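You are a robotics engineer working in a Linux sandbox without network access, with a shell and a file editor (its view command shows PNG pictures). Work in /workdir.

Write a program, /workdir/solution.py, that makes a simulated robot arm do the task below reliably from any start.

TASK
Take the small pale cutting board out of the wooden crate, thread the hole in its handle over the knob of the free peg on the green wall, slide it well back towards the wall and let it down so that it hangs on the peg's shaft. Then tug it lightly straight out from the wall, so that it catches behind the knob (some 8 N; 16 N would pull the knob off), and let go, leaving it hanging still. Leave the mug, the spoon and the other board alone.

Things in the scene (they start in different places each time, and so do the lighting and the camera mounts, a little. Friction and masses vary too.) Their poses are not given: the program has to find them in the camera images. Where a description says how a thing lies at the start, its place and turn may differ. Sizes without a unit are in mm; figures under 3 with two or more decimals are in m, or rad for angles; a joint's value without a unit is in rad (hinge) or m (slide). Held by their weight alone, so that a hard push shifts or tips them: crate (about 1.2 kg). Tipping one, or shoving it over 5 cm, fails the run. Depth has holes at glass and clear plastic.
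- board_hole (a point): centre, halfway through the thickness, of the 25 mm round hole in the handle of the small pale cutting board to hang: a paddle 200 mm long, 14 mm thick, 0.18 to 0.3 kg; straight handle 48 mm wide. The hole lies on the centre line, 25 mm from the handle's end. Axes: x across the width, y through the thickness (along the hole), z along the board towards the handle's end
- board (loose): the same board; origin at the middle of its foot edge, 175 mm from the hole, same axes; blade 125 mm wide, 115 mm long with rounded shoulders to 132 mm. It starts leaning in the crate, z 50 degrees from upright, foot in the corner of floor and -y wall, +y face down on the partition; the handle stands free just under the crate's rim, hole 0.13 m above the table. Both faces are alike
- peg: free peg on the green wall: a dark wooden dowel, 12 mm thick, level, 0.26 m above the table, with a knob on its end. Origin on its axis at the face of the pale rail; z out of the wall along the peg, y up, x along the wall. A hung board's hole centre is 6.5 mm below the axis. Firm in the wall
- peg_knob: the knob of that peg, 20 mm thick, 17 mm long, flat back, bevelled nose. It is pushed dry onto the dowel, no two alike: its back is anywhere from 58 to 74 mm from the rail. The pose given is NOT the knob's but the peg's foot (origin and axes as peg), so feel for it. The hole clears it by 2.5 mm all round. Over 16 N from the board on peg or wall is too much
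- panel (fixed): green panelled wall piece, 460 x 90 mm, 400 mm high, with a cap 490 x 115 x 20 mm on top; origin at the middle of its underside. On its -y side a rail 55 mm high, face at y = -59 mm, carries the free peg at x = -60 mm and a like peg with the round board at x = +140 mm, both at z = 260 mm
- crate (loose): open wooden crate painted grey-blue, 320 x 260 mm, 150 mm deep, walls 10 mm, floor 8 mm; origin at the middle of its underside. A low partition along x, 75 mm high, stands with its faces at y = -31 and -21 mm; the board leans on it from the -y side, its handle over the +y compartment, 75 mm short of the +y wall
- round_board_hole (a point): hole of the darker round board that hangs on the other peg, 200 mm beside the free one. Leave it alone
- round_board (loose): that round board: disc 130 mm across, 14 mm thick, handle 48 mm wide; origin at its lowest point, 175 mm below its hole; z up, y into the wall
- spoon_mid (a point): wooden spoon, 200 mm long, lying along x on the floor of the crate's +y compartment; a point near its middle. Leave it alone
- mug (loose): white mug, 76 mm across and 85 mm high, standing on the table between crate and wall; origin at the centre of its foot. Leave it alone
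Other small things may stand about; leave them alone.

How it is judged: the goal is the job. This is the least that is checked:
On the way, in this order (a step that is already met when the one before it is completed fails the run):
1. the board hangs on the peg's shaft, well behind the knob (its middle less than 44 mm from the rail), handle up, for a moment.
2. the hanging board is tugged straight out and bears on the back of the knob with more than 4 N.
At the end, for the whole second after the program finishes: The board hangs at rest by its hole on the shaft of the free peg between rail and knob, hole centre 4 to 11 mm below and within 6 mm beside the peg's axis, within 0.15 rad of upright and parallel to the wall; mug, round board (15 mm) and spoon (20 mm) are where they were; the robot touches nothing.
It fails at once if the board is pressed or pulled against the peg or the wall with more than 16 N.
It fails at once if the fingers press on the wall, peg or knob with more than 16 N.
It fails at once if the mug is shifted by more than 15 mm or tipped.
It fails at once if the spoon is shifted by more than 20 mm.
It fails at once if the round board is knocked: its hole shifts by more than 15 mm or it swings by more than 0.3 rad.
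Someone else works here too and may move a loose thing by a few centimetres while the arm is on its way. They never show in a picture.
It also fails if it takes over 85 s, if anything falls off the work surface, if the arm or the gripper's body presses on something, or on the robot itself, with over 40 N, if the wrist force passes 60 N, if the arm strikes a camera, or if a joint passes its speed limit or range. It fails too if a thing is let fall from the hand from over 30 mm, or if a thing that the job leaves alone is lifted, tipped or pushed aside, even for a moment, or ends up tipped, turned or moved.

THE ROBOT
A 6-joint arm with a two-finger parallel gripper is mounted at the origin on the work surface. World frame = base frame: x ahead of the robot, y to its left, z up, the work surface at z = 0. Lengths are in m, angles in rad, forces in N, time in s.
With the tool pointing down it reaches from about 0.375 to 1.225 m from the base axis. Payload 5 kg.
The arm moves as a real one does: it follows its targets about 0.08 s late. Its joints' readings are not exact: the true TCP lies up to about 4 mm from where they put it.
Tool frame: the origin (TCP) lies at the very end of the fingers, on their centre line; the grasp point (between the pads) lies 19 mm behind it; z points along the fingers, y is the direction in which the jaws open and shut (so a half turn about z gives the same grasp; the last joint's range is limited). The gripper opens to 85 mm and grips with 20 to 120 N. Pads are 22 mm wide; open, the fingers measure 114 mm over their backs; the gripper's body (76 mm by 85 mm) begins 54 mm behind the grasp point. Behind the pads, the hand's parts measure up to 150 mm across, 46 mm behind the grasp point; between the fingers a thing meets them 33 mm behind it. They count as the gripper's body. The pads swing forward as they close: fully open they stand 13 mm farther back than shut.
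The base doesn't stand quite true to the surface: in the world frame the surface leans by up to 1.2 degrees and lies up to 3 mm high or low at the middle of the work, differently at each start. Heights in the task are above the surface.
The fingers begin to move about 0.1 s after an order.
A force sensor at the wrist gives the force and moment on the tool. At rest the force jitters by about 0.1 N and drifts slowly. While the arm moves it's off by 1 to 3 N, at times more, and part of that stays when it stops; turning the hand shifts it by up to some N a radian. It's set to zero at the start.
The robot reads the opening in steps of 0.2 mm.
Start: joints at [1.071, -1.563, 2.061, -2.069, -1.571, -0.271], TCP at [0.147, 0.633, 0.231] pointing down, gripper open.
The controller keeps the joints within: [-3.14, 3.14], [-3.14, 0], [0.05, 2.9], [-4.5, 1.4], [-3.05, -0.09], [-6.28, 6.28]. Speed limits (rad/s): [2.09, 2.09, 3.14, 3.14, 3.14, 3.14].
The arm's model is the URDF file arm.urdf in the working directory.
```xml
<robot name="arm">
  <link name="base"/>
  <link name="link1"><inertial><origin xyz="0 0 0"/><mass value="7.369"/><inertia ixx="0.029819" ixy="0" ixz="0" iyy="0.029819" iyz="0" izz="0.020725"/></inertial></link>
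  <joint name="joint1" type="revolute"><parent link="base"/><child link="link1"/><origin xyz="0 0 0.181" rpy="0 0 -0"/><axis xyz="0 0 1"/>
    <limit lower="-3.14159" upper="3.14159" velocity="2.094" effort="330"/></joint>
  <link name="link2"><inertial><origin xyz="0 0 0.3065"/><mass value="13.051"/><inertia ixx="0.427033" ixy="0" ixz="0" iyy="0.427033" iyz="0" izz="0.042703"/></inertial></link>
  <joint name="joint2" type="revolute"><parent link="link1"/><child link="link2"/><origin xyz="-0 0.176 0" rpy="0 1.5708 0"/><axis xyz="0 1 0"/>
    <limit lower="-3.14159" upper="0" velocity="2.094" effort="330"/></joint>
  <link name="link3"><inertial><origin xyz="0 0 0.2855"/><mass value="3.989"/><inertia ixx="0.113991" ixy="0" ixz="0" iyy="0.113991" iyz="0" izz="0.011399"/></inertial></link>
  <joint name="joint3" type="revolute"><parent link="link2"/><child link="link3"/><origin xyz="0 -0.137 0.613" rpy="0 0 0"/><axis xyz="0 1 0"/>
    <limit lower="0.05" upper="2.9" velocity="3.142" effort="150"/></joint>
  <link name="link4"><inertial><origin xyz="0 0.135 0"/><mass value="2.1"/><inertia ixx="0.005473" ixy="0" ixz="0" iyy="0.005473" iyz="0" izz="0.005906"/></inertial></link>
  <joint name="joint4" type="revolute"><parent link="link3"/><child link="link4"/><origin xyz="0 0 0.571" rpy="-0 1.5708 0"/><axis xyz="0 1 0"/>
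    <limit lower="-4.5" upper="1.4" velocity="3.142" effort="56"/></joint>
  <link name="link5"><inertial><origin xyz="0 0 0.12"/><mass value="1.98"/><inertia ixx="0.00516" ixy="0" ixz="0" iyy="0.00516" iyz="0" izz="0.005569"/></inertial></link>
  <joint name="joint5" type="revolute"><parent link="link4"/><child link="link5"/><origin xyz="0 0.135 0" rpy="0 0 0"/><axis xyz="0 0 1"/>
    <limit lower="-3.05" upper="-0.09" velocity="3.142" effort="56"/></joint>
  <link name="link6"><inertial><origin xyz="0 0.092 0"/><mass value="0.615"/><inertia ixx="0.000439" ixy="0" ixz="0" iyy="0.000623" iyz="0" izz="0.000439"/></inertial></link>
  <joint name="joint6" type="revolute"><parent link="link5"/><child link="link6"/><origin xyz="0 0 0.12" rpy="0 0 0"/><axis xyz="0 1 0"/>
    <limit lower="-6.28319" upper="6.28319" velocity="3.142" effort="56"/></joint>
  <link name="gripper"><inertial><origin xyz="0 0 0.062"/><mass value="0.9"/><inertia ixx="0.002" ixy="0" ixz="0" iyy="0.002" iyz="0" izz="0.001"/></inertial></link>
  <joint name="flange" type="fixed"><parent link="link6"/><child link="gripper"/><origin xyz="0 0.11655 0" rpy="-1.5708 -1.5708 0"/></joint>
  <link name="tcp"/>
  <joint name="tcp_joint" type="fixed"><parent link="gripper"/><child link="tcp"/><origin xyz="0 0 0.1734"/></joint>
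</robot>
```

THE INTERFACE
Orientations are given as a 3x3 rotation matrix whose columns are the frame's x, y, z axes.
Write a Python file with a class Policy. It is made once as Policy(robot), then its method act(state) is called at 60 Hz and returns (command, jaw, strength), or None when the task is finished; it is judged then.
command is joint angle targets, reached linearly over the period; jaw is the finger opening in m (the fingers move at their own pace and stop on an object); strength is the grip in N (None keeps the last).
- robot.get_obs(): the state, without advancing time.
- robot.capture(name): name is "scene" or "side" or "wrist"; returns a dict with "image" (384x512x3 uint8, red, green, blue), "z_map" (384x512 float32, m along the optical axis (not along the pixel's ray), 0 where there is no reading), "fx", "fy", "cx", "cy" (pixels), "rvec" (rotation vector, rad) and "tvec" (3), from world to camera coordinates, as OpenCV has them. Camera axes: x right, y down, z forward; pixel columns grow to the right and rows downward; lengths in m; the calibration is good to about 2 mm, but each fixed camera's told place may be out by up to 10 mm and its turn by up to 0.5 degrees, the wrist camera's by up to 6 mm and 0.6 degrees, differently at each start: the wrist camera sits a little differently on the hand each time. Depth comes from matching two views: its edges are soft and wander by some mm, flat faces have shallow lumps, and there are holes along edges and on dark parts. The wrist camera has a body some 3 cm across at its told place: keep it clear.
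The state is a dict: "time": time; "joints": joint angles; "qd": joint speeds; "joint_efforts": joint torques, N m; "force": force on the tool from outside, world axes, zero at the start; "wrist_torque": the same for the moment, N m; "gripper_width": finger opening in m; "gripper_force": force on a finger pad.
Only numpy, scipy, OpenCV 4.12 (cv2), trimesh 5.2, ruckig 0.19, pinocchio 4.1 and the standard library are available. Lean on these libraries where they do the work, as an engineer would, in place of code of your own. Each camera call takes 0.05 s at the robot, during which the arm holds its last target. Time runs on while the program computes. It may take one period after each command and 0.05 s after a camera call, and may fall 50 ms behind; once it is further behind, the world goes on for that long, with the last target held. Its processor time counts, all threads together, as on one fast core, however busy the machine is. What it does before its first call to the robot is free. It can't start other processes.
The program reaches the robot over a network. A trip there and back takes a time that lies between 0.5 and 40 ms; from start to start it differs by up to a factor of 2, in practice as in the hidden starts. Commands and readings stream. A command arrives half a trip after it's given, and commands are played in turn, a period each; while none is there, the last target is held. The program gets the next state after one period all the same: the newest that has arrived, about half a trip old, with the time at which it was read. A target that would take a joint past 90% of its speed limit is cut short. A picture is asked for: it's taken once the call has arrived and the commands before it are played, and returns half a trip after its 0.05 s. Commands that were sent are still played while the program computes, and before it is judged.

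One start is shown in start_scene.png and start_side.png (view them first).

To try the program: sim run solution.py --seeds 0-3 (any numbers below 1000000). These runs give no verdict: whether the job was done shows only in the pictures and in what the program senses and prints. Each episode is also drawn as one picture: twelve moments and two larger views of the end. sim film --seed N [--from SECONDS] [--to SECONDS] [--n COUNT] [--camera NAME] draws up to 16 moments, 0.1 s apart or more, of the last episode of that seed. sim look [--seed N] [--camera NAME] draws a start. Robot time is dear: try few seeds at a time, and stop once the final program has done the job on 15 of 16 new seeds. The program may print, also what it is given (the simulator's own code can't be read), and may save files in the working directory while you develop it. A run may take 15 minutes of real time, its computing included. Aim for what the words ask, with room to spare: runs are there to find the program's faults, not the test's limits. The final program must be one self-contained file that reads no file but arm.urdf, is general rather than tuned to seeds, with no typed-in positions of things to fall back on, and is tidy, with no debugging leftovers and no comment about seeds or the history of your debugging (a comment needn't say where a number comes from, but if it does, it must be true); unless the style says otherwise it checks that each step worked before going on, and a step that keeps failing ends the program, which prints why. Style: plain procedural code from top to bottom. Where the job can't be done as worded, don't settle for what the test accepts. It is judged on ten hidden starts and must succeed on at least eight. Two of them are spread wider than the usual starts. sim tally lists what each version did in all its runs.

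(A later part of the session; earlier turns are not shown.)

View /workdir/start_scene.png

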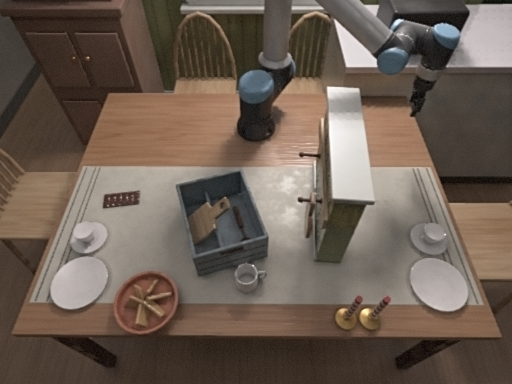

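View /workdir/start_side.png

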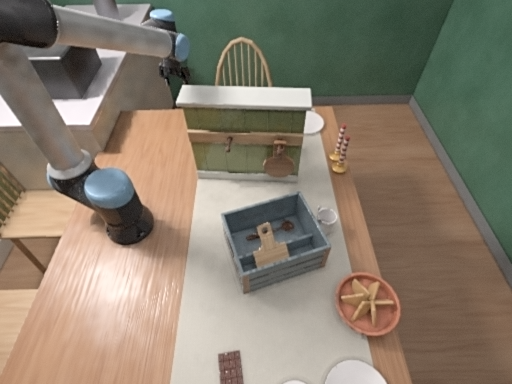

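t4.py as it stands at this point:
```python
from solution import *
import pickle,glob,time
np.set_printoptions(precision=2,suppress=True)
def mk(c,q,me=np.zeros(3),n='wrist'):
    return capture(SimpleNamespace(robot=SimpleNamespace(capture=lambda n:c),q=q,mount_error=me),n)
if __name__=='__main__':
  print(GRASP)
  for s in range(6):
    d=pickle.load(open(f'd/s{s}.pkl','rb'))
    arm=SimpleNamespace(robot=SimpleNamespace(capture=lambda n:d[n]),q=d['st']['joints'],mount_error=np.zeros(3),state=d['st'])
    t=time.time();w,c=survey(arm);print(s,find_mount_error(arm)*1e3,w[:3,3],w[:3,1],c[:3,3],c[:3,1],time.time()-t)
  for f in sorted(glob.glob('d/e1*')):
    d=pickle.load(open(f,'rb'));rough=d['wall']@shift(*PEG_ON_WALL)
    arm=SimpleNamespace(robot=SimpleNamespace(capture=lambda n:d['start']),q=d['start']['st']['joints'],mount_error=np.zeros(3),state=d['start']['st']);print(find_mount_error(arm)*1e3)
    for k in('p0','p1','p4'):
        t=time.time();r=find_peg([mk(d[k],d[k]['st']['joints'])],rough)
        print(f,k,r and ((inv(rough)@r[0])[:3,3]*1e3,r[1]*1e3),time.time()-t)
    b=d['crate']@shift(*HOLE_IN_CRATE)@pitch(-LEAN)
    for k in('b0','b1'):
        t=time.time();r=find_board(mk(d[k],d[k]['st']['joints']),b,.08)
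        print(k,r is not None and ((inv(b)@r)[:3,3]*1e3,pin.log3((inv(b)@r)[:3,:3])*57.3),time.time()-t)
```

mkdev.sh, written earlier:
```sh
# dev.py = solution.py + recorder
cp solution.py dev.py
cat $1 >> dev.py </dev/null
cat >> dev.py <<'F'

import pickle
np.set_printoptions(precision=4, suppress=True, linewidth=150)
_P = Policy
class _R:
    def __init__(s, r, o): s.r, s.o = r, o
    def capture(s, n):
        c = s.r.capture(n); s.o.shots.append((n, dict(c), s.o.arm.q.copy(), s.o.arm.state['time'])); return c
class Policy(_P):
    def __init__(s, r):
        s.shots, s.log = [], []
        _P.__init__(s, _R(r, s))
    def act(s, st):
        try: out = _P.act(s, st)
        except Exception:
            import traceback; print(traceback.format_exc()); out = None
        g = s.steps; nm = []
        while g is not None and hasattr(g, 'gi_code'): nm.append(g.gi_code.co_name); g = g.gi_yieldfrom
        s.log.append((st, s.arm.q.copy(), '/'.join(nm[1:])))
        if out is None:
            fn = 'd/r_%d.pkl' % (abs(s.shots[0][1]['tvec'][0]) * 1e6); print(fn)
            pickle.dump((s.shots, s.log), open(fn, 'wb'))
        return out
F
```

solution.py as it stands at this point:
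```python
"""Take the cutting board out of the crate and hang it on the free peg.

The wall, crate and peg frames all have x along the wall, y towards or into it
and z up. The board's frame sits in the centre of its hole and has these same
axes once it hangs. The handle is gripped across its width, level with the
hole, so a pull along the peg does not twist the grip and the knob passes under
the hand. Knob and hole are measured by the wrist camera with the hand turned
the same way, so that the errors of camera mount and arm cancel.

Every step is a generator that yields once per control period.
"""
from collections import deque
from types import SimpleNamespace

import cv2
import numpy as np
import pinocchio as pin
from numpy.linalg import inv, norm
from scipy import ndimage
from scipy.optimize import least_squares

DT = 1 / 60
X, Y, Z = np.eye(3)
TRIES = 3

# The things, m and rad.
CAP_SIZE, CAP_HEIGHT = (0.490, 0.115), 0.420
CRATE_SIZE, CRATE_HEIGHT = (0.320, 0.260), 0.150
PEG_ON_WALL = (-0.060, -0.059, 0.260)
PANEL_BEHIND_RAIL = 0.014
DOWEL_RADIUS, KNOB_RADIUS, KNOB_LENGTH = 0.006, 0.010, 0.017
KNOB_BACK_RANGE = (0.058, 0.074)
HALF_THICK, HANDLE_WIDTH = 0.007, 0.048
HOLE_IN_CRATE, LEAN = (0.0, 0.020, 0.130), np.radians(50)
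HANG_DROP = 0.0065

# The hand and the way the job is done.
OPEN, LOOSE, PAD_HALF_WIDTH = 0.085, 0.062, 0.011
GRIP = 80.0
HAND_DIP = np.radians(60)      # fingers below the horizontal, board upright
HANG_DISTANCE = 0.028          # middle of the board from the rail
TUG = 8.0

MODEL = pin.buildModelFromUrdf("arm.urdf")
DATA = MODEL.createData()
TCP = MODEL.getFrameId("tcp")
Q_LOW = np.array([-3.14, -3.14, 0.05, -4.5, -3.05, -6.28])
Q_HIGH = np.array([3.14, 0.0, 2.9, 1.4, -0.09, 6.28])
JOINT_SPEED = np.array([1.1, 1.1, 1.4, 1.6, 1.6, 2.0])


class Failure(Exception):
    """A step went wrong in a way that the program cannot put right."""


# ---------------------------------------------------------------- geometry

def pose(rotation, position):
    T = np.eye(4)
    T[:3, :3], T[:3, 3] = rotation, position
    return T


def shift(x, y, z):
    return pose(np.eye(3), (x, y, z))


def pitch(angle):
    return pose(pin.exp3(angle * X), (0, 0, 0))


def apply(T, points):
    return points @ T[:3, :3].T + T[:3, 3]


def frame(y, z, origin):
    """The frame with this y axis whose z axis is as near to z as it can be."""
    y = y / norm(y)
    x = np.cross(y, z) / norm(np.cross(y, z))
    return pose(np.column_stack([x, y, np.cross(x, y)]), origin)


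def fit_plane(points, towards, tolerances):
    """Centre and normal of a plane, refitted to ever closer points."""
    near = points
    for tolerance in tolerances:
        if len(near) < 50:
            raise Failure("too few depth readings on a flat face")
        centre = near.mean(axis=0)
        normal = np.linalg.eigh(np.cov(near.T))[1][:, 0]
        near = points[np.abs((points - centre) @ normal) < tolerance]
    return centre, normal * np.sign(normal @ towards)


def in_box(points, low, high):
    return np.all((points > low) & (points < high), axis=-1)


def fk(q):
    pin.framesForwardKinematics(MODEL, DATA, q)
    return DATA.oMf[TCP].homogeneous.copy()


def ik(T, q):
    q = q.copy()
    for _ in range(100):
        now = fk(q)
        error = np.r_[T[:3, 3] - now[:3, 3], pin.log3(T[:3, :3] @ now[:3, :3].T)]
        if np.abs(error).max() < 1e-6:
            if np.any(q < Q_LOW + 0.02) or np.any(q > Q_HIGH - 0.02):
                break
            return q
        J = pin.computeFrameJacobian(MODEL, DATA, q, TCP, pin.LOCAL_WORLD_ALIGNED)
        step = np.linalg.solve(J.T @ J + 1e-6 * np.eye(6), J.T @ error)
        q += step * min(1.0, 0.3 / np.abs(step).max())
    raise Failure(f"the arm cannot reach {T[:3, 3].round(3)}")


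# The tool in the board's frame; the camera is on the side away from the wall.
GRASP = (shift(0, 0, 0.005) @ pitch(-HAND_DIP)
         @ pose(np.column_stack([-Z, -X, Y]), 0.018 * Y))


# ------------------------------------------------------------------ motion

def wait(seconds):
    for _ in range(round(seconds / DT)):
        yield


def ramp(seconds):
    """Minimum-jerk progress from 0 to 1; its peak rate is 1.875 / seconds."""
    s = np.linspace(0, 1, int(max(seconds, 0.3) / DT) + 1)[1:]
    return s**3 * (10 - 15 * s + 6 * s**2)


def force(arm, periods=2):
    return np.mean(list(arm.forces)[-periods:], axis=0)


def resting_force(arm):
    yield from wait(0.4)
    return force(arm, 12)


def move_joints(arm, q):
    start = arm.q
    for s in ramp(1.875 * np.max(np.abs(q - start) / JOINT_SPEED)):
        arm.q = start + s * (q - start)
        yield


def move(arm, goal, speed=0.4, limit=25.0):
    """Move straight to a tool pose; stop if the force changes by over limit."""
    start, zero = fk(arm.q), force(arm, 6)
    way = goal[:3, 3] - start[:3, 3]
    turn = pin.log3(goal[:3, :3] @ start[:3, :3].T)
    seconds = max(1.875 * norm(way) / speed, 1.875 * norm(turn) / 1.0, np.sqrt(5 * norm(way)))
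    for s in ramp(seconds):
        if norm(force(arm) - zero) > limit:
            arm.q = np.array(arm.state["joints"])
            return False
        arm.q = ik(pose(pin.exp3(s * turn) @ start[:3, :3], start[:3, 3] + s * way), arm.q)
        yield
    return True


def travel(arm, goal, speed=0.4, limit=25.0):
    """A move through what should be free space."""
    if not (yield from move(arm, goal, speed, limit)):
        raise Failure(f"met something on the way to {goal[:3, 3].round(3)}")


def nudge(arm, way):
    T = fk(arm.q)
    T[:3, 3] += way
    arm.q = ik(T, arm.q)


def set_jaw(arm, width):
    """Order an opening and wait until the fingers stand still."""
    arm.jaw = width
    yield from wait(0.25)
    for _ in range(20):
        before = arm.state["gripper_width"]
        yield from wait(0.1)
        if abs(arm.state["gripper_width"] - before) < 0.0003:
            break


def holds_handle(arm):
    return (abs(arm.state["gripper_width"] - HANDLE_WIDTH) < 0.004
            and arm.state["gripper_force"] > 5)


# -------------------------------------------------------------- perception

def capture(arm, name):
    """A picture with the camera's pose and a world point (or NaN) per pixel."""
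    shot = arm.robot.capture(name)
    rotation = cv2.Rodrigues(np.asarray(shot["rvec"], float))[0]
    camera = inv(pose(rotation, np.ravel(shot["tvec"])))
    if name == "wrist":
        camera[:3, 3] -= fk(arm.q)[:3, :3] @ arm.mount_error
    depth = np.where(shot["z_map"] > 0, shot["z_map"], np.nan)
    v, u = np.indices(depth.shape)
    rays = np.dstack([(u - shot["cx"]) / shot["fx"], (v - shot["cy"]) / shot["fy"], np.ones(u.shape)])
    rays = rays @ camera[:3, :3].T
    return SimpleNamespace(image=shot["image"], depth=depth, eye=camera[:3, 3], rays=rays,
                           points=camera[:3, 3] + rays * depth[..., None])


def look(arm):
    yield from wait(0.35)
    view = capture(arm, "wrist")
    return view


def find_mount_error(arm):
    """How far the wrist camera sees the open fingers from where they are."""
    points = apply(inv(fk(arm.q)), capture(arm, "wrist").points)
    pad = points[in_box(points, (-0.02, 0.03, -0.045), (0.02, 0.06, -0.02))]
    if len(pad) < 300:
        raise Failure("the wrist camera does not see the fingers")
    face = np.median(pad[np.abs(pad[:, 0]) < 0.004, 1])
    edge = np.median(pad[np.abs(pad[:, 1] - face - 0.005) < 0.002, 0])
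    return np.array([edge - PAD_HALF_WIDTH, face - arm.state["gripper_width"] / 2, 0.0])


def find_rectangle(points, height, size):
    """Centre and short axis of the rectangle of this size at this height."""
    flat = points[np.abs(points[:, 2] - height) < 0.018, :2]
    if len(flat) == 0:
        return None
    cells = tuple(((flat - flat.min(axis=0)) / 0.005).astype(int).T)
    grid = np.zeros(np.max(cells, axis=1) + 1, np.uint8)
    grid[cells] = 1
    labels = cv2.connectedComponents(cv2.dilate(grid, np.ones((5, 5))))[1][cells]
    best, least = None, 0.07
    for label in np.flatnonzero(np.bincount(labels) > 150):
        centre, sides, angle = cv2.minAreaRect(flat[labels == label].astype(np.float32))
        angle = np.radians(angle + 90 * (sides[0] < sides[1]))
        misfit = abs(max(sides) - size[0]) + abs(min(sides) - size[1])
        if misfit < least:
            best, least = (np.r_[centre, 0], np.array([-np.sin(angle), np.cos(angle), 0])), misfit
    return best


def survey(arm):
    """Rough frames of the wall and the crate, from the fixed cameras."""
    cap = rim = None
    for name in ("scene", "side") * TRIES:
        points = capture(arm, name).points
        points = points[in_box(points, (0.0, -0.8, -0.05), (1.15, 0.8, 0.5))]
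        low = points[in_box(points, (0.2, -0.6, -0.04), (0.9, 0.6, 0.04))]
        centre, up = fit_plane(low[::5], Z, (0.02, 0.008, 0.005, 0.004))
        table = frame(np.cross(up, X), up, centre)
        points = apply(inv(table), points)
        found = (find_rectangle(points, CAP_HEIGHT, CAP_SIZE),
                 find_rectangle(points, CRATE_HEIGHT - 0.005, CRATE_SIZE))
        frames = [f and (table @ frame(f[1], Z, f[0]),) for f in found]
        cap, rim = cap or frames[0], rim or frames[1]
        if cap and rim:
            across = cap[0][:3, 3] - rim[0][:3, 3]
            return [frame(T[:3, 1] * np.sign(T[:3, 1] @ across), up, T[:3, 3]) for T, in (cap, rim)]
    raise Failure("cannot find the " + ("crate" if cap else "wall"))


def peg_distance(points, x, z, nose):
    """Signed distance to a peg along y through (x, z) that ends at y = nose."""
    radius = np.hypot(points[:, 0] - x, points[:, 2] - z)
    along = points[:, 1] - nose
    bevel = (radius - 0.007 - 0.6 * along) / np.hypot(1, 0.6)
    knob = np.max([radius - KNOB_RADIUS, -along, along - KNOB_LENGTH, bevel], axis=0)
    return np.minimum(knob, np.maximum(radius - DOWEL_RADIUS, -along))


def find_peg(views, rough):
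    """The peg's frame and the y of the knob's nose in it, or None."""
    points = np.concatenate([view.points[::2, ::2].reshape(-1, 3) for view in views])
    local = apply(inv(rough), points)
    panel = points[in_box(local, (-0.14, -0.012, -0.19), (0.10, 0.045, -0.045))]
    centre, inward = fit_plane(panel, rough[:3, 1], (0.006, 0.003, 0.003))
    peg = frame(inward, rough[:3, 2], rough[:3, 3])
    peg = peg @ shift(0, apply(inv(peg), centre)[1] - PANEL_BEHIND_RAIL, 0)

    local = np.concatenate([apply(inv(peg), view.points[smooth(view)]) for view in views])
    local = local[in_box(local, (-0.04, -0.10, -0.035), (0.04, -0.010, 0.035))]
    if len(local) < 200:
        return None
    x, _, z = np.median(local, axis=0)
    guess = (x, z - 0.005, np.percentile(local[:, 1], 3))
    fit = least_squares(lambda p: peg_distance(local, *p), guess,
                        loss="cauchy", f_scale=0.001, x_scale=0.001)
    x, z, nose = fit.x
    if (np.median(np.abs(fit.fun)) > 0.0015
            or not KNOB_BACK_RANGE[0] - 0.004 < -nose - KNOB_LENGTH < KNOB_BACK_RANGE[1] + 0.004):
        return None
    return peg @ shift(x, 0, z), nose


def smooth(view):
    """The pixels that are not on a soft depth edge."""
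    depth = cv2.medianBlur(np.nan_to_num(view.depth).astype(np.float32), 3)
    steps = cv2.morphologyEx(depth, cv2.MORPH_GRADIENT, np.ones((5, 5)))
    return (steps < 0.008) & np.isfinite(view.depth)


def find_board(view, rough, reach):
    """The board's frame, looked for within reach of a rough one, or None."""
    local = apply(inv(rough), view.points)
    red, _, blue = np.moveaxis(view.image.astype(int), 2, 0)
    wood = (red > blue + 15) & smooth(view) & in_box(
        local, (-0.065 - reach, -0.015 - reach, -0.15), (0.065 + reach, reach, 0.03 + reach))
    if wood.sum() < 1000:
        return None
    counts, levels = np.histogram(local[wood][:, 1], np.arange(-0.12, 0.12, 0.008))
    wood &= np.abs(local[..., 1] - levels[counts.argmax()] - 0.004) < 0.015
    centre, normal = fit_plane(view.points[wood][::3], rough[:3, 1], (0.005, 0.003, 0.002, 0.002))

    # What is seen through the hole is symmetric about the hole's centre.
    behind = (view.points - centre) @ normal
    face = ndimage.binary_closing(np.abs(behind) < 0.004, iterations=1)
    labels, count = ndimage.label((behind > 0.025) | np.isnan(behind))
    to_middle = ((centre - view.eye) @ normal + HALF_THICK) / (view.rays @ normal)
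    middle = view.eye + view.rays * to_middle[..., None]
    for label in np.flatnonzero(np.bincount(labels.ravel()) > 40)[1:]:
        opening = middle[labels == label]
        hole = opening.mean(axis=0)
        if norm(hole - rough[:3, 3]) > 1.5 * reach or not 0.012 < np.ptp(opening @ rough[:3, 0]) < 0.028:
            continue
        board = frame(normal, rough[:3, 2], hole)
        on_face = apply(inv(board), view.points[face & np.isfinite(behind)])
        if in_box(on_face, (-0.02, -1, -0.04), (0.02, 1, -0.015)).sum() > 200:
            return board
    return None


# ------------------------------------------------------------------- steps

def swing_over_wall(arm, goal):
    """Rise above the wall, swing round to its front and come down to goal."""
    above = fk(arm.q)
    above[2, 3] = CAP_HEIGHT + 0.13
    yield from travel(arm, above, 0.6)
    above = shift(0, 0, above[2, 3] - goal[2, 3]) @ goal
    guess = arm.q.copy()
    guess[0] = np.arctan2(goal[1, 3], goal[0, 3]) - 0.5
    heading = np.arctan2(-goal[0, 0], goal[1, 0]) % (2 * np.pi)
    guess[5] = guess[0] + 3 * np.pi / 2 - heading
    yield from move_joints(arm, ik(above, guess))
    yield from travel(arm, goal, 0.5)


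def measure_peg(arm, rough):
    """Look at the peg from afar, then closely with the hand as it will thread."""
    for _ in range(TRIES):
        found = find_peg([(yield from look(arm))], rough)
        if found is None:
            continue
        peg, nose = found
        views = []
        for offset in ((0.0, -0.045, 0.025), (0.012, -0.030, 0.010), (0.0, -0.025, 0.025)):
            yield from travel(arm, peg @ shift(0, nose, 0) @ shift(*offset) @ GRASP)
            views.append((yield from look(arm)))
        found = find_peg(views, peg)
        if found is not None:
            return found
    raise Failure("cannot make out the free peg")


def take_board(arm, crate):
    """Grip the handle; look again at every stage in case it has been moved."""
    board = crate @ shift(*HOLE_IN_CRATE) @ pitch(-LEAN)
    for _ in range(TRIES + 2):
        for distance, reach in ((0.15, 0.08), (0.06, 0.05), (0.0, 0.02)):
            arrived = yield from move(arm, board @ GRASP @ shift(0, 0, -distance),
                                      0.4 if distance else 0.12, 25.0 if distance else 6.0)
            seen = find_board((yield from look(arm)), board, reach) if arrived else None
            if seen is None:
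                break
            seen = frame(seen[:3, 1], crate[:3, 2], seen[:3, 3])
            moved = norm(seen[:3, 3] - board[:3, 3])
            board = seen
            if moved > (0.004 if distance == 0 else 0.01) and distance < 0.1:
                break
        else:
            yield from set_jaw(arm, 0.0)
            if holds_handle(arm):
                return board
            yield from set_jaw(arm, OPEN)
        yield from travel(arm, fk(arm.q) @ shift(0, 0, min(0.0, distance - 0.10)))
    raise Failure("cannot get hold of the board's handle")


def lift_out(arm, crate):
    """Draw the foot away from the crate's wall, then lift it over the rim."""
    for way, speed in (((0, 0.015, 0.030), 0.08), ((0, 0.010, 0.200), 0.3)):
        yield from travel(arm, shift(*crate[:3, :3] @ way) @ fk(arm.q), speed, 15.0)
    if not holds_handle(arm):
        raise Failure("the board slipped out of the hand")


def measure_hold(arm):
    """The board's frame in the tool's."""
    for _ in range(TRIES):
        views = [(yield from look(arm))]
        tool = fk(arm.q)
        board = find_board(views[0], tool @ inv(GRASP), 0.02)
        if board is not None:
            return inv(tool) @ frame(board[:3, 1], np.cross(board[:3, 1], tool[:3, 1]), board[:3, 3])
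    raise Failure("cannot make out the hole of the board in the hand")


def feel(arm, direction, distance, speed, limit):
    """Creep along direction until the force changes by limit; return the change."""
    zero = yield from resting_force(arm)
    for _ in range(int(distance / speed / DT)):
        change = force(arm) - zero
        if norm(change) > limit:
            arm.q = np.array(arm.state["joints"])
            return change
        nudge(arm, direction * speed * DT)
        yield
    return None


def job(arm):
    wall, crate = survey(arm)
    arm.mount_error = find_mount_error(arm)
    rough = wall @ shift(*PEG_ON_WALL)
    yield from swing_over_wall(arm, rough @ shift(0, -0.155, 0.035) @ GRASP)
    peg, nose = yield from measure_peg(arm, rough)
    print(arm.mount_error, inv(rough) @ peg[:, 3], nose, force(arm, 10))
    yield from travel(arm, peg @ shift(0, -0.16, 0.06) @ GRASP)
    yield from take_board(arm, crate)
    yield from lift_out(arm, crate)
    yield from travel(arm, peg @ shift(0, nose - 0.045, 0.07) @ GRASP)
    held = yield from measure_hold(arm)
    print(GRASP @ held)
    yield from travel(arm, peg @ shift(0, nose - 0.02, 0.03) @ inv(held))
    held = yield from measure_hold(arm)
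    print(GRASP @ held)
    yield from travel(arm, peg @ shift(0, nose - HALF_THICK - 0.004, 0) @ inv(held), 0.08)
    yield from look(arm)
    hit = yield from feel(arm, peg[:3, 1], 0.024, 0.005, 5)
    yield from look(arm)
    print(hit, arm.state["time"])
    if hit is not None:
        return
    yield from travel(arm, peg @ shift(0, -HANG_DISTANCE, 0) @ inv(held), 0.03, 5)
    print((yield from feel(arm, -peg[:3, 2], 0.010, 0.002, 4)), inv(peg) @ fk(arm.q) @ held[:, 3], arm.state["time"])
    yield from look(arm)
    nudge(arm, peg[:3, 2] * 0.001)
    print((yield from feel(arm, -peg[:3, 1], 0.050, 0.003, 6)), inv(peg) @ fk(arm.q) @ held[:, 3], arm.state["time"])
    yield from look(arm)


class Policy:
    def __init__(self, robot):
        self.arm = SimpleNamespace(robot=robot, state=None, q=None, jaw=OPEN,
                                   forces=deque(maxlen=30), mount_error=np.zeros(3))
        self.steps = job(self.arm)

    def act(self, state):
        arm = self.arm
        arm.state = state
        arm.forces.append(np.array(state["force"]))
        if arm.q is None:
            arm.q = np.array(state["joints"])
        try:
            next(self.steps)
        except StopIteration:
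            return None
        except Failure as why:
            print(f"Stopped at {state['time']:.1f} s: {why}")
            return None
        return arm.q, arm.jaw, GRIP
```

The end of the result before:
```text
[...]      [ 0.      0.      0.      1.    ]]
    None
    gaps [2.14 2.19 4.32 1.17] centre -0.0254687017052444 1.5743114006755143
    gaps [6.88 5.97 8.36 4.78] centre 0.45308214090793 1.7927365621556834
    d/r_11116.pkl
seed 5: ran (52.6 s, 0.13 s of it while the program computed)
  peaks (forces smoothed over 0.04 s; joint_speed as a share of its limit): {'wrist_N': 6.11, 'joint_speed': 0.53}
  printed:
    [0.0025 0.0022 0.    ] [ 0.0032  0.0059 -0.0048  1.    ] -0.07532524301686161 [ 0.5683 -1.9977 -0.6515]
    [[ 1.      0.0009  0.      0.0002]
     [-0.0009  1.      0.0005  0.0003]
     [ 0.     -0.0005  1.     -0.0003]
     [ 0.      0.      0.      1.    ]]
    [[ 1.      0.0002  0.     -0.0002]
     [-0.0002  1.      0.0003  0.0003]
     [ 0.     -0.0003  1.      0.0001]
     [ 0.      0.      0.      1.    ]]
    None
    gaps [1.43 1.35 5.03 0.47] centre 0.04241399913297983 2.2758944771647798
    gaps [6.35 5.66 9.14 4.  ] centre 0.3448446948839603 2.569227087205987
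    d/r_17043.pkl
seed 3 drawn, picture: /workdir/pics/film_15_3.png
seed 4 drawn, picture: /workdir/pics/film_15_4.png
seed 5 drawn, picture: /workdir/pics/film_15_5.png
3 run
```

```bash
cd /workdir; cat > t6.py <<'E'
from t4 import *
import solution as S
old=S.peg_distance
def mkm(r0,L,sh):
    def pd(points,x,z,nose):
        radius = np.hypot(points[:, 0] - x, points[:, 2] - z);along = points[:, 1] - nose;k=(.01-r0)/L
        knob = np.max([radius - KNOB_RADIUS, -along, along - KNOB_LENGTH, (radius-r0-k*along)/np.hypot(1,k)], axis=0)
        return np.minimum(knob, np.maximum(radius - DOWEL_RADIUS, -along))+sh
    return pd
for f,tr in(('12222',2.1),('919',1.9),('25394',2.4),('16741',1.62),('11116',1.57),('17043',2.28)):
    s,l=pickle.load(open(f'd/r_{f}.pkl','rb'))
    arm=SimpleNamespace(robot=SimpleNamespace(capture=lambda n:s[0][1]),mount_error=np.zeros(3));w,cr=survey(arm)
    V=[mk(c,q) for n,c,q,t in s]
    S.peg_distance=old;p0,n0=find_peg(V[3:6],w@shift(*PEG_ON_WALL))
    h=[(GRASP@inv(fk(s[k][2]))@find_board(V[k],fk(s[k][2])@inv(GRASP),.02))[:3,3]*1e3 for k in(9,10)]
    out=[]
    for m in((.007,.011,0),(.007,.011,.0005),(.007,.011,.001)):
        S.peg_distance=mkm(*m);p,n=find_peg(V[3:6],w@shift(*PEG_ON_WALL));d=(inv(p0)@p)[:3,3]*1e3
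        out.append(np.array([d[0]-(h[0]-h[1])[0],(n-n0)*1e3,tr-d[2]+(h[0]-h[1])[2]]))
    print(f,*out)
E
python3 t6.py; rm pics/look*; for s in $(seq 10 39); do sim look --seed $s >/dev/null; done; python3 -c "
import cv2,numpy as np,glob
fs=sorted(glob.glob('pics/look_*'),key=lambda f:int(f.split('_')[1][:-4]))
im=[cv2.imread(f)[50:330,120:470] for f in fs]
for i,m in enumerate(im): cv2.putText(m,str(10+i),(5,20),0,.7,(0,255,255),2)
cv2.imwrite('m.png',np.vstack([np.hstack(im[i:i+5]) for i in range(0,30,5)]))"
```

View /workdir/m.png

```text
12222 [-0.11 -0.26  1.36] [ 0.04 -0.76  0.89] [ 0.17 -1.27  0.4 ]
919 [-0.29 -0.3   1.2 ] [-0.18 -0.79  0.71] [-0.08 -1.29  0.22]
25394 [ 0.11 -0.25  1.64] [ 0.22 -0.74  1.16] [ 0.34 -1.26  0.68]
16741 [-0.26 -0.28  1.07] [-0.15 -0.78  0.59] [-0.03 -1.29  0.11]
Traceback (most recent call last):
  File "/workdir/t6.py", line 14, in <module>
    S.peg_distance=old;p0,n0=find_peg(V[3:6],w@shift(*PEG_ON_WALL))
                       ^^^^^
TypeError: cannot unpack non-iterable NoneType object
```

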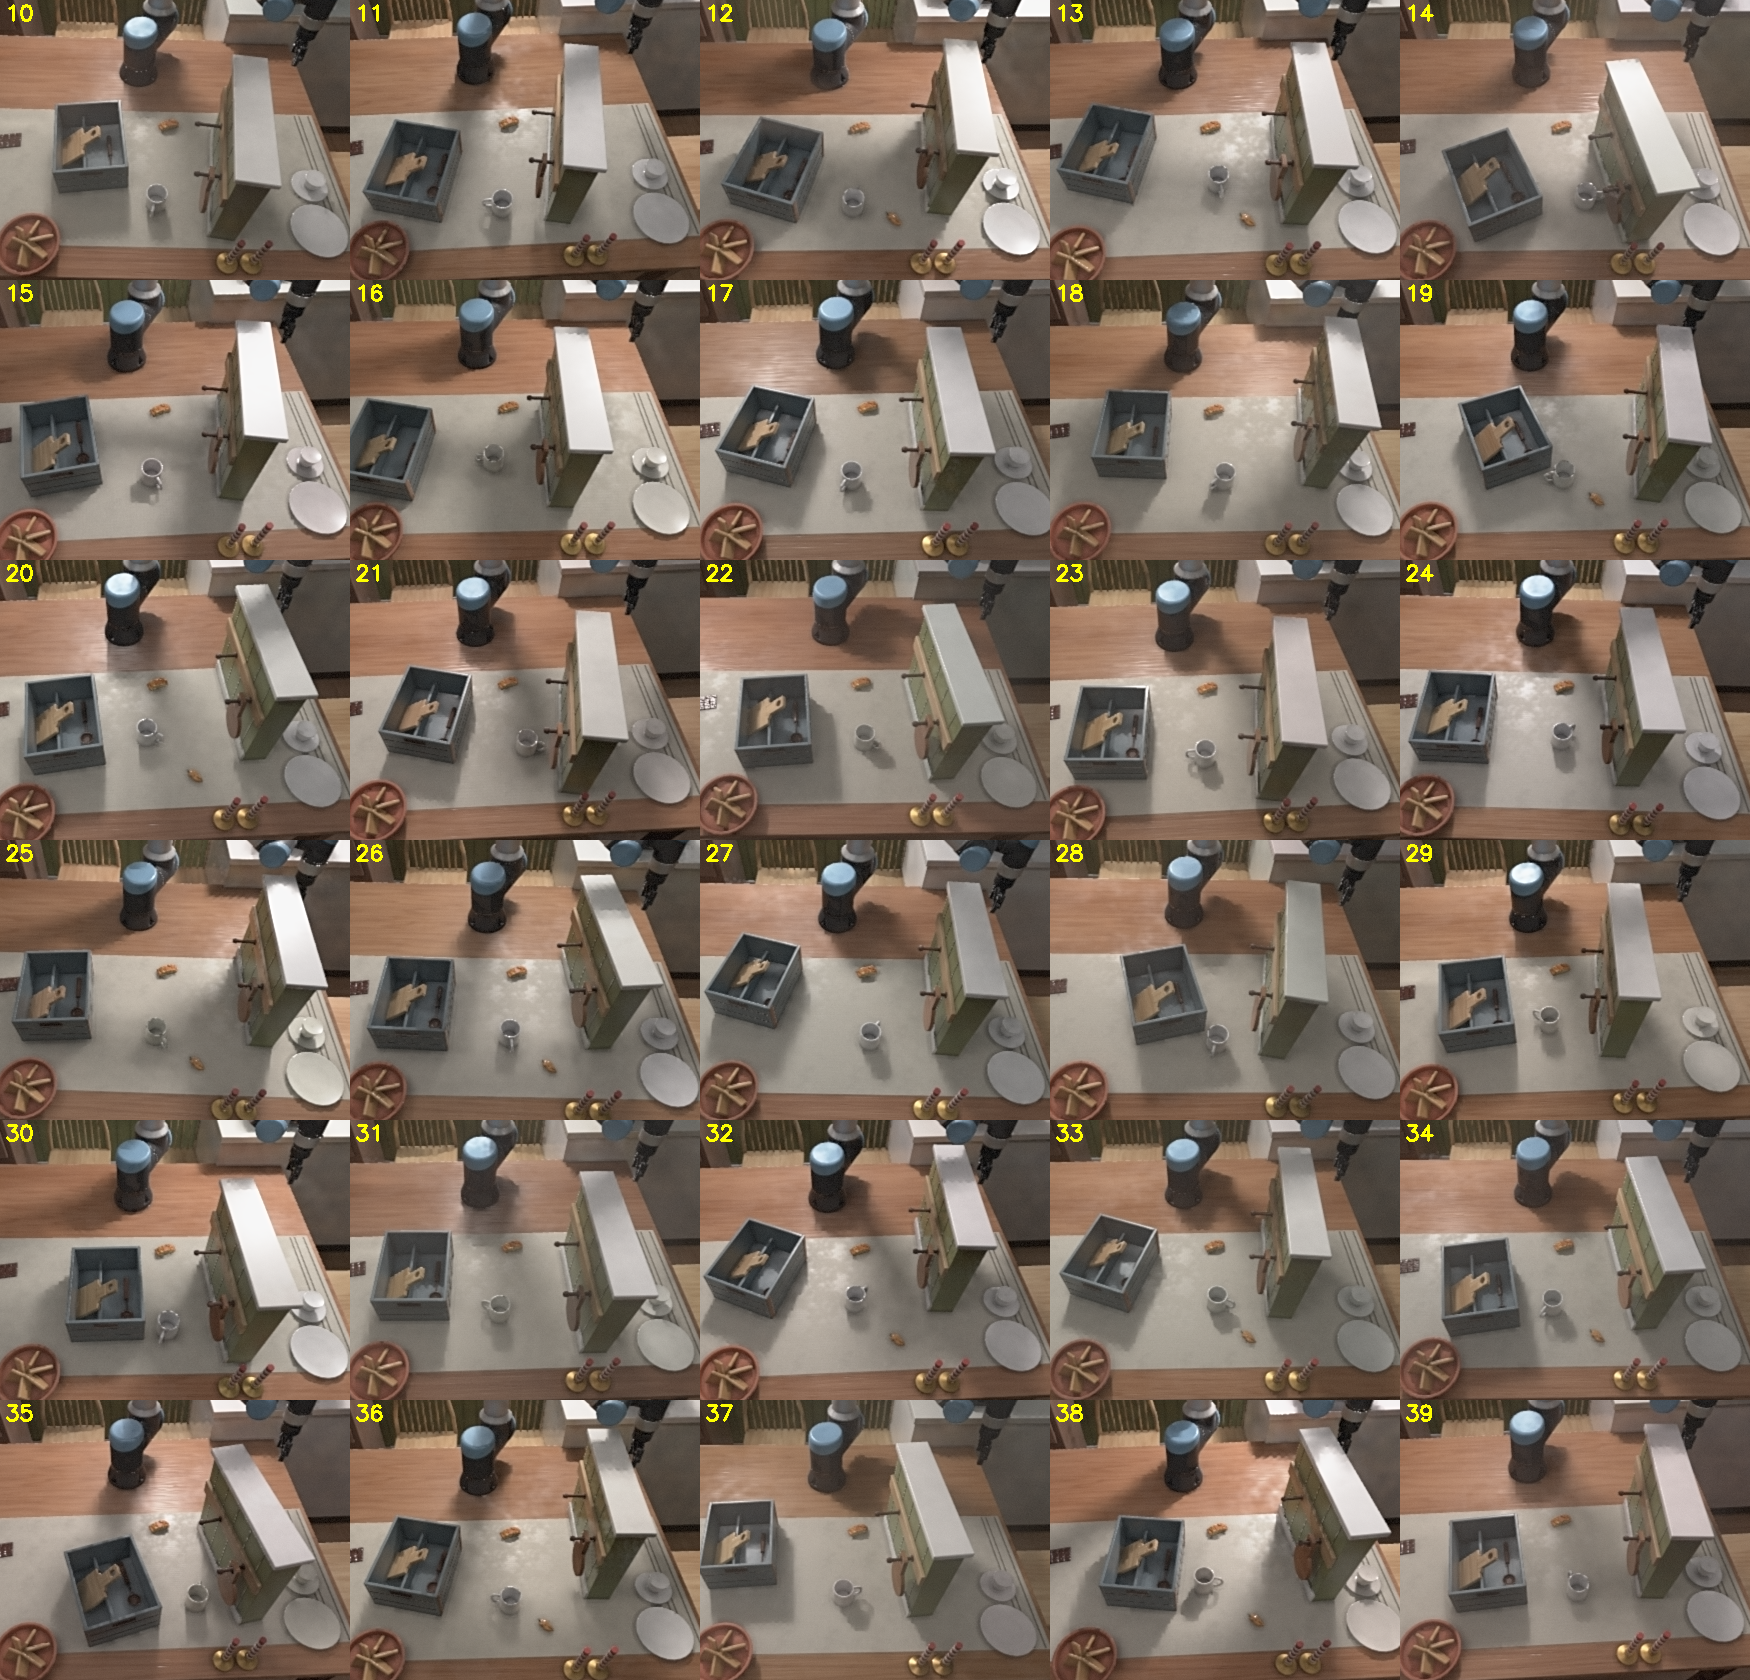

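```bash
cd /workdir; python3 - <<'E'
s=open('solution.py').read()
def rep(a,b):
    global s
    assert s.count(a)==1,a
    s=s.replace(a,b)
def between(a,b,new):
    global s
    i=s.index(a);j=s.index(b,i);s=s[:i]+new+s[j:]
rep('''KNOB_BACK_RANGE =''','''NOSE_RADIUS, BEVEL_LENGTH = 0.007, 0.011
KNOB_BACK_RANGE =''')
rep('''HANG_DROP = 0.0065
''','''HANG_DROP = 0.0065
BOARD_WEIGHT = 2.5             # N, roughly
DEPTH_SHAVE = 0.0012           # what soft depth edges take off a thin round thing
''')
rep('''GRIP = 80.0
''','''FIRM_GRIP, LIGHT_GRIP = 80.0, 30.0
''')
rep('''TUG = 8.0
''','''TUG = 8.0                      # N
GIVE, DEAD_BAND = 0.00025, 0.4  # sideways give, m/s per N beyond so many N
''')
between('def nudge','def set_jaw','''def creep(arm, direction, distance, speed, load, zero):
    """Feel along direction, slowing to a stop as the resistance reaches load
    and giving way to side forces. True if it ends bearing on something."""
    T = fk(arm.q)
    start, bearing = T[:3, 3].copy(), 0.0
    for _ in range(int((2 * distance / speed + 3) / DT)):
        felt = force(arm) - zero
        resistance = -felt @ direction
        bearing += DT * (resistance > 0.9 * load)
        if bearing > 0.4:
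            return True
        if (T[:3, 3] - start) @ direction >= distance:
            return False
        side = felt + resistance * direction
        side *= max(0.0, 1 - DEAD_BAND / (norm(side) + 1e-9))
        pace = np.clip(1 - resistance / load, -1, 1) * max(0.0, 1 - norm(side) / 4)
        T[:3, 3] += DT * (pace * speed * direction + GIVE * side)
        arm.q = ik(T, arm.q)
        yield
    return True


''')
rep('''def set_jaw(arm, width):''','''def set_jaw(arm, width, grip=FIRM_GRIP):''')
rep('''    arm.jaw = width
''','''    arm.jaw, arm.grip = width, grip
''')
between('def find_rectangle','def peg_distance','''def find_rectangle(points, height, size):
    """The frame under the rectangle of this size at this height, x along it."""
    flat = points[np.abs(points[:, 2] - height) < 0.018, :2]
    if len(flat) == 0:
        return None
    cells = tuple(((flat - flat.min(axis=0)) / 0.005).astype(int).T)
    grid = np.zeros(np.max(cells, axis=1) + 1, np.uint8)
    grid[cells] = 1
    labels = cv2.connectedComponents(cv2.dilate(grid, np.ones((5, 5))))[1][cells]
    best, least = None, 0.07
    for label in np.flatnonzero(np.bincount(labels) > 150):
        centre, sides, angle = cv2.minAreaRect(flat[labels == label].astype(np.float32))
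        angle = np.radians(angle + 90 * (sides[0] < sides[1]))
        misfit = abs(max(sides) - size[0]) + abs(min(sides) - size[1])
        if misfit < least:
            best, least = pose(pin.exp3(angle * Z), (*centre, 0)), misfit
    return best


def survey(arm):
    """Rough frames of the wall and the crate, from the fixed cameras."""
    found = {}
    for camera in ("scene", "side") * TRIES:
        points = capture(arm, camera).points
        points = points[in_box(points, (0.0, -0.8, -0.05), (1.15, 0.8, 0.5))]
        low = points[in_box(points, (0.2, -0.6, -0.04), (0.9, 0.6, 0.04))]
        centre, up = fit_plane(low[::5], Z, (0.02, 0.008, 0.005, 0.004))
        table = frame(np.cross(up, X), up, centre)
        points = apply(inv(table), points)
        table[2, 3] = 0  # the base stands truer to the table than the camera does
        for name, height, size in (("wall", CAP_HEIGHT, CAP_SIZE),
                                   ("crate", CRATE_HEIGHT - 0.005, CRATE_SIZE)):
            rectangle = find_rectangle(points, height, size)
            if rectangle is not None:
                found.setdefault(name, table @ rectangle)
        if len(found) == 2:
            across = found["wall"][:3, 3] - found["crate"][:3, 3]
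            return [frame(T[:3, 1] * np.sign(T[:3, 1] @ across), T[:3, 2], T[:3, 3])
                    for T in (found["wall"], found["crate"])]
    raise Failure("cannot find the " + ("crate" if "wall" in found else "wall"))


def smooth(view):
    """The pixels that are not on a soft depth edge."""
    depth = cv2.medianBlur(np.nan_to_num(view.depth).astype(np.float32), 3)
    steps = cv2.morphologyEx(depth, cv2.MORPH_GRADIENT, np.ones((5, 5)))
    return (steps < 0.008) & np.isfinite(view.depth)


''')
between('def peg_distance','# ------------------------------------------------------------------- steps','''def peg_distance(points, x, z, nose):
    """Signed distance to a peg along y through (x, z) that ends at y = nose."""
    radius = np.hypot(points[:, 0] - x, points[:, 2] - z)
    along = points[:, 1] - nose
    slope = (KNOB_RADIUS - NOSE_RADIUS) / BEVEL_LENGTH
    bevel = (radius - NOSE_RADIUS - slope * along) / np.hypot(1, slope)
    knob = np.max([radius - KNOB_RADIUS, -along, along - KNOB_LENGTH, bevel], axis=0)
    return np.minimum(knob, np.maximum(radius - DOWEL_RADIUS, -along))


def find_peg(views, rough, reach):
    """The peg's frame and the y of the knob's nose in it, or None."""
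    points = np.concatenate([view.points[smooth(view)] for view in views])
    local = apply(inv(rough), points)
    panel = points[in_box(local, (-0.14, -0.02, -0.19), (0.10, 0.05, -0.045))]
    centre, inward = fit_plane(panel[::4], rough[:3, 1], (0.006, 0.003, 0.003))
    peg = frame(inward, rough[:3, 2], rough[:3, 3])
    peg = peg @ shift(0, apply(inv(peg), centre)[1] - PANEL_BEHIND_RAIL, 0)

    local = apply(inv(peg), points)
    local = local[in_box(local, (-reach, -0.10, -reach), (reach, -0.010, reach))]
    if len(local) < 200:
        return None
    x, _, z = np.median(local, axis=0)
    guess = (x, z - 0.005, np.percentile(local[:, 1], 3))
    fit = least_squares(lambda p: peg_distance(local, *p) + DEPTH_SHAVE, guess,
                        loss="cauchy", f_scale=0.001, x_scale=0.001)
    x, z, nose = fit.x
    back = -nose - KNOB_LENGTH
    if (np.median(np.abs(fit.fun)) > 0.0015
            or not KNOB_BACK_RANGE[0] - 0.004 < back < KNOB_BACK_RANGE[1] + 0.004):
        return None
    return peg @ shift(x, 0, z), nose


def find_face(view, rough, reach):
    """Centre and normal of the board's near face, within reach of rough, or None."""
    local = apply(inv(rough), view.points)
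    red, _, blue = np.moveaxis(view.image.astype(int), 2, 0)
    wood = (red > blue + 10) & smooth(view) & in_box(
        local, (-0.065 - reach, -HALF_THICK - reach, -0.15), (0.065 + reach, reach - HALF_THICK, 0))
    if wood.sum() < 1000:
        return None
    counts, levels = np.histogram(local[wood][:, 1], np.arange(-0.12, 0.12, 0.008))
    wood &= np.abs(local[..., 1] - levels[counts.argmax()] - 0.004) < 0.015
    return fit_plane(view.points[wood][::3], rough[:3, 1], (0.005, 0.003, 0.002, 0.002))


def find_board(view, rough, reach):
    """The board's frame, within reach of rough and with z near its z, or None."""
    face = find_face(view, rough, reach)
    if face is None:
        return None
    centre, normal = face
    behind = (view.points - centre) @ normal
    on_face = view.points[np.abs(behind) < 0.004]
    to_middle = ((centre - view.eye) @ normal + HALF_THICK) / (view.rays @ normal)
    middle = view.eye + view.rays * to_middle[..., None]

    # The patch that is seen through the hole is symmetric about the hole's centre.
    labels = ndimage.label((behind > 0.025) | np.isnan(behind))[0]
    for label in np.flatnonzero(np.bincount(labels.ravel()) > 40)[1:]:
        patch = middle[labels == label]
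        board = frame(normal, rough[:3, 2], patch.mean(axis=0))
        if (norm(board[:3, 3] - rough[:3, 3]) > 1.5 * reach
                or not 0.012 < np.ptp(patch @ board[:3, 0]) < 0.028):
            continue
        local = apply(inv(board), on_face)
        if all(in_box(local, (-0.02, -1, low), (0.02, 1, low + 0.01)).sum() > 40
               for low in (-0.035, 0.012)):
            return board
    return None


''')
between('def measure_peg','class Policy','''def measure_peg(arm, rough):
    """Look at the peg from afar, then closely with the hand as it will thread."""
    for attempt in range(TRIES):
        yield from travel(arm, rough @ shift(0, -0.155, 0.035 + 0.015 * attempt) @ GRASP)
        found = find_peg([(yield from look(arm))], rough, 0.04)
        if found is None:
            continue
        peg, nose = found
        views = []
        for x, y, z in ((0.0, -0.045, 0.025), (0.012, -0.030, 0.010), (0.0, -0.025, 0.025)):
            yield from travel(arm, peg @ shift(x, nose + y, z) @ GRASP)
            views.append((yield from look(arm)))
        found = find_peg(views, peg, 0.02)
        if found is None:
            continue
        peg, nose = found
        local = apply(inv(peg), views[0].points[smooth(views[0])])
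        if in_box(local, (-0.064, nose - 0.02, -0.182), (0.064, -0.02, -0.04)).sum() > 100:
            raise Failure("something stands where the board would hang")
        return peg, nose
    raise Failure("cannot make out the free peg")


def take_board(arm, crate):
    """Grip the handle, looking again at each stage in case it has been moved."""
    board = crate @ shift(*HOLE_IN_CRATE) @ pitch(-LEAN)
    # Distance from the grasp, speed, force limit, search reach, accepted shift.
    stages = ((0.15, 0.4, 25.0, 0.09, np.inf),
              (0.06, 0.3, 15.0, 0.05, 0.008),
              (0.00, 0.12, 6.0, 0.02, 0.004))
    for _ in range(TRIES + 1):
        for distance, speed, limit, reach, accepted in stages:
            if not (yield from move(arm, board @ GRASP @ shift(0, 0, -distance), speed, limit)):
                break
            seen = find_board((yield from look(arm)), board, reach)
            if seen is None:
                break
            moved = norm(seen[:3, 3] - board[:3, 3])
            board = frame(seen[:3, 1], crate[:3, 2], seen[:3, 3])
            if moved > accepted:
                break
        else:
            yield from set_jaw(arm, 0.0)
            if holds_handle(arm):
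                return board
            yield from set_jaw(arm, OPEN)
        yield from travel(arm, fk(arm.q) @ shift(0, 0, -0.06))
    raise Failure("cannot get hold of the board's handle")


def lift_out(arm, board, up):
    """Draw the foot away from the crate's wall, then lift it over the rim."""
    away = np.cross(up, board[:3, 0])
    for way, speed in ((0.015 * away + 0.03 * up, 0.08), (0.2 * up, 0.3)):
        yield from travel(arm, shift(*way) @ fk(arm.q), speed, 20.0)
    if not holds_handle(arm):
        raise Failure("the board slipped out of the hand")


def measure_hold(arm):
    """The board's frame in the tool's; the pads square its x to the jaws."""
    tool = fk(arm.q)
    boards = []
    for _ in range(TRIES + 1):
        board = find_board((yield from look(arm)), tool @ inv(GRASP), 0.02)
        if board is not None:
            boards.append(board)
        if len(boards) == 2:
            _, normal, _, hole = np.mean(boards, axis=0)[:3].T
            return inv(tool) @ frame(normal, np.cross(normal, tool[:3, 1]), hole)
    raise Failure("cannot make out the hole of the board in the hand")


def hole_on_peg(arm, peg, held):
    """Where the hole of the held board is, in the peg's frame."""
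    return (inv(peg) @ fk(arm.q) @ held)[:3, 3]


def thread(arm, peg, nose, held):
    """Pass the hole over the knob and slide the board back along the shaft."""
    inward = peg[:3, 1]
    front = nose - HALF_THICK - 0.004
    for x, z in ((0, 0), (0, 0.004), (0, -0.004), (0.004, 0), (-0.004, 0)):
        yield from travel(arm, peg @ shift(x, front, z) @ inv(held), 0.15, 8.0)
        zero = yield from resting_force(arm)
        if not (yield from creep(arm, inward, nose + KNOB_LENGTH - front, 0.004, 5.0, zero)):
            break
        back_out = (front - hole_on_peg(arm, peg, held)[1]) * inward
        yield from travel(arm, shift(*back_out) @ fk(arm.q), 0.02, 12.0)
    else:
        raise Failure("the hole does not go over the knob")
    rest = -HANG_DISTANCE - hole_on_peg(arm, peg, held)[1]
    if (yield from creep(arm, inward, rest, 0.012, 5.0, zero)):
        raise Failure("the board sticks on the peg")


def let_down(arm, peg, held):
    """Lower the board until the shaft carries it."""
    zero = yield from resting_force(arm)
    down = -peg[:3, 2]
    if not (yield from creep(arm, down, HANG_DROP - 0.002, 0.003, BOARD_WEIGHT, zero)):
        if not (yield from creep(arm, down, 0.007, 0.001, BOARD_WEIGHT, zero)):
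            raise Failure("the board does not come to rest on the peg")


def check_hanging(arm, board):
    """Make sure that the board, let go, hangs where the hand has left it."""
    face = find_face((yield from look(arm)), board, 0.012)
    if face is None or face[1] @ board[:3, 1] < np.cos(0.1):
        raise Failure("the board does not hang upright on the peg")


def tug(arm, peg, nose, held):
    """Let the board hang, pinch it again and pull it against the knob's back."""
    yield from set_jaw(arm, LOOSE)
    yield from check_hanging(arm, fk(arm.q) @ held)
    zero = yield from resting_force(arm)  # steering to this leaves the weight on the peg
    yield from set_jaw(arm, 0.0, LIGHT_GRIP)
    if not holds_handle(arm):
        raise Failure("cannot grip the hanging board")

    outward = -peg[:3, 1]
    caught_at = nose + KNOB_LENGTH + HALF_THICK
    free_run = hole_on_peg(arm, peg, held)[1] - caught_at - 0.004
    yield from creep(arm, outward, free_run, 0.010, TUG, zero)
    caught = yield from creep(arm, outward, 0.010, 0.002, TUG, zero)
    if not caught or abs(hole_on_peg(arm, peg, held)[1] - caught_at) > 0.005:
        raise Failure("the board does not catch behind the knob")
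    yield from creep(arm, -outward, 0.004, 0.004, TUG, zero)


def let_go(arm, held):
    board = fk(arm.q) @ held
    yield from wait(0.5)
    yield from set_jaw(arm, OPEN, LIGHT_GRIP)
    yield from travel(arm, fk(arm.q) @ shift(0, 0, -0.07), 0.1, 8.0)
    yield from wait(3.0)
    yield from check_hanging(arm, board)


def job(arm):
    wall, crate = survey(arm)
    arm.mount_error = find_mount_error(arm)

    rough = wall @ shift(*PEG_ON_WALL)
    yield from swing_over_wall(arm, rough @ shift(0, -0.155, 0) @ GRASP)
    peg, nose = yield from measure_peg(arm, rough)
    clear = peg @ shift(0, nose - 0.05, 0.10) @ GRASP
    yield from travel(arm, clear)

    board = yield from take_board(arm, crate)
    yield from lift_out(arm, board, crate[:3, 2])
    yield from travel(arm, clear)
    held = yield from measure_hold(arm)

    yield from travel(arm, peg @ shift(0, nose - 0.02, 0.02) @ inv(held), 0.2, 8.0)
    yield from thread(arm, peg, nose, held)
    yield from let_down(arm, peg, held)
    yield from tug(arm, peg, nose, held)
    yield from let_go(arm, held)
    print(f"The board hangs on the peg after {arm.state['time']:.1f} s.")


''')
between('def swing_over_wall','    above = fk(arm.q)','''def swing_over_wall(arm, goal):
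    """Rise higher than the wall and swing round to above the tool pose goal."""
''')
rep('''    yield from travel(arm, goal, 0.5)
''','')
rep("jaw=OPEN,\n","jaw=OPEN, grip=FIRM_GRIP,\n")
rep("arm.jaw, GRIP","arm.jaw, arm.grip")
open('solution.py','w').write(s)
E
cat >> mkdev.sh <<'E'
cat >> dev.py <<'F'
def _wrap(name):
    f = globals()[name]
    def g(arm, peg, *a):
        t0 = arm.state['time']
        yield from f(arm, peg, *a)
        print(name, 't %.1f-%.1f' % (t0, arm.state['time']), 'hole', hole_on_peg(arm, peg, a[-1]) * 1e3, ('caught_at %.1f held' % ((a[0] + .024) * 1e3), (GRASP @ a[-1])[:3, 3] * 1e3) if name == 'thread' else '')
    globals()[name] = g
for _n in ('thread', 'let_down', 'tug'): _wrap(_n)
F
E
sh mkdev.sh; python3 - <<'E'
s=open('/workdir/dev.py').read()
s=s.replace('''    yield from travel(arm, fk(arm.q) @ shift(0, 0, -0.07), 0.1, 8.0)
    yield from wait(3.0)
''','''    for _ in range(12):
        arm.robot.capture("wrist")
        yield from wait(0.03)
    yield from travel(arm, fk(arm.q) @ shift(0, 0, -0.07), 0.1, 8.0)
    yield from wait(1.0)
    for _ in range(12):
        arm.robot.capture("wrist")
        yield from wait(0.03)
''')
open('/workdir/dev2.py','w').write(s)
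E
rm d/r_*; sim run dev2.py --seeds 12,14,35
```

```text
seed 12: ran (51.55 s, 0.07 s of it while the program computed)
  peaks (forces smoothed over 0.04 s; joint_speed as a share of its limit): {'wrist_N': 7.62, 'joint_speed': 0.53}
  printed:
    thread t 19.1-30.6 hole [ -0.0005 -27.9576  -0.0024] ('caught_at -64.9 held', array([-0.1733,  0.322 , -0.6095]))
    let_down t 30.6-34.9 hole [ -0.0174 -27.9719  -6.0418] 
    tug t 34.9-44.4 hole [ -0.0388 -60.7384  -6.1132] 
    The board hangs on the peg after 50.2 s.
    d/r_20080.pkl
seed 14: ran (49.95 s, 0.2 s of it while the program computed)
  peaks (forces smoothed over 0.04 s; joint_speed as a share of its limit): {'wrist_N': 7.67, 'joint_speed': 0.53}
  printed:
    thread t 18.6-29.6 hole [  0.0002 -27.8945  -0.0002] ('caught_at -58.2 held', array([ 0.2122,  0.4926, -0.2522]))
    let_down t 29.6-33.9 hole [ -0.0276 -27.8903  -6.074 ] 
    tug t 33.9-42.7 hole [  0.0262 -54.3524  -6.1079] 
    The board hangs on the peg after 48.5 s.
    d/r_21646.pkl
seed 35: ran (49.46 s, 0.12 s of it while the program computed)
  peaks (forces smoothed over 0.04 s; joint_speed as a share of its limit): {'wrist_N': 7.48, 'joint_speed': 0.52}
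  printed:
    thread t 18.4-29.4 hole [ -0.0012 -27.8997  -0.0035] ('caught_at -57.1 held', array([ 0.0849,  0.1273, -0.3023]))
    let_down t 29.4-33.7 hole [ -0.0247 -27.8981  -6.1043] 
    tug t 33.7-42.2 hole [  0.0149 -53.4264  -6.0739] 
    The board hangs on the peg after 48.0 s.
    d/r_24243.pkl
seed 12 drawn, picture: /workdir/pics/film_18_12.png
seed 14 drawn, picture: /workdir/pics/film_18_14.png
seed 35 drawn, picture: /workdir/pics/film_18_35.png
3 run
```

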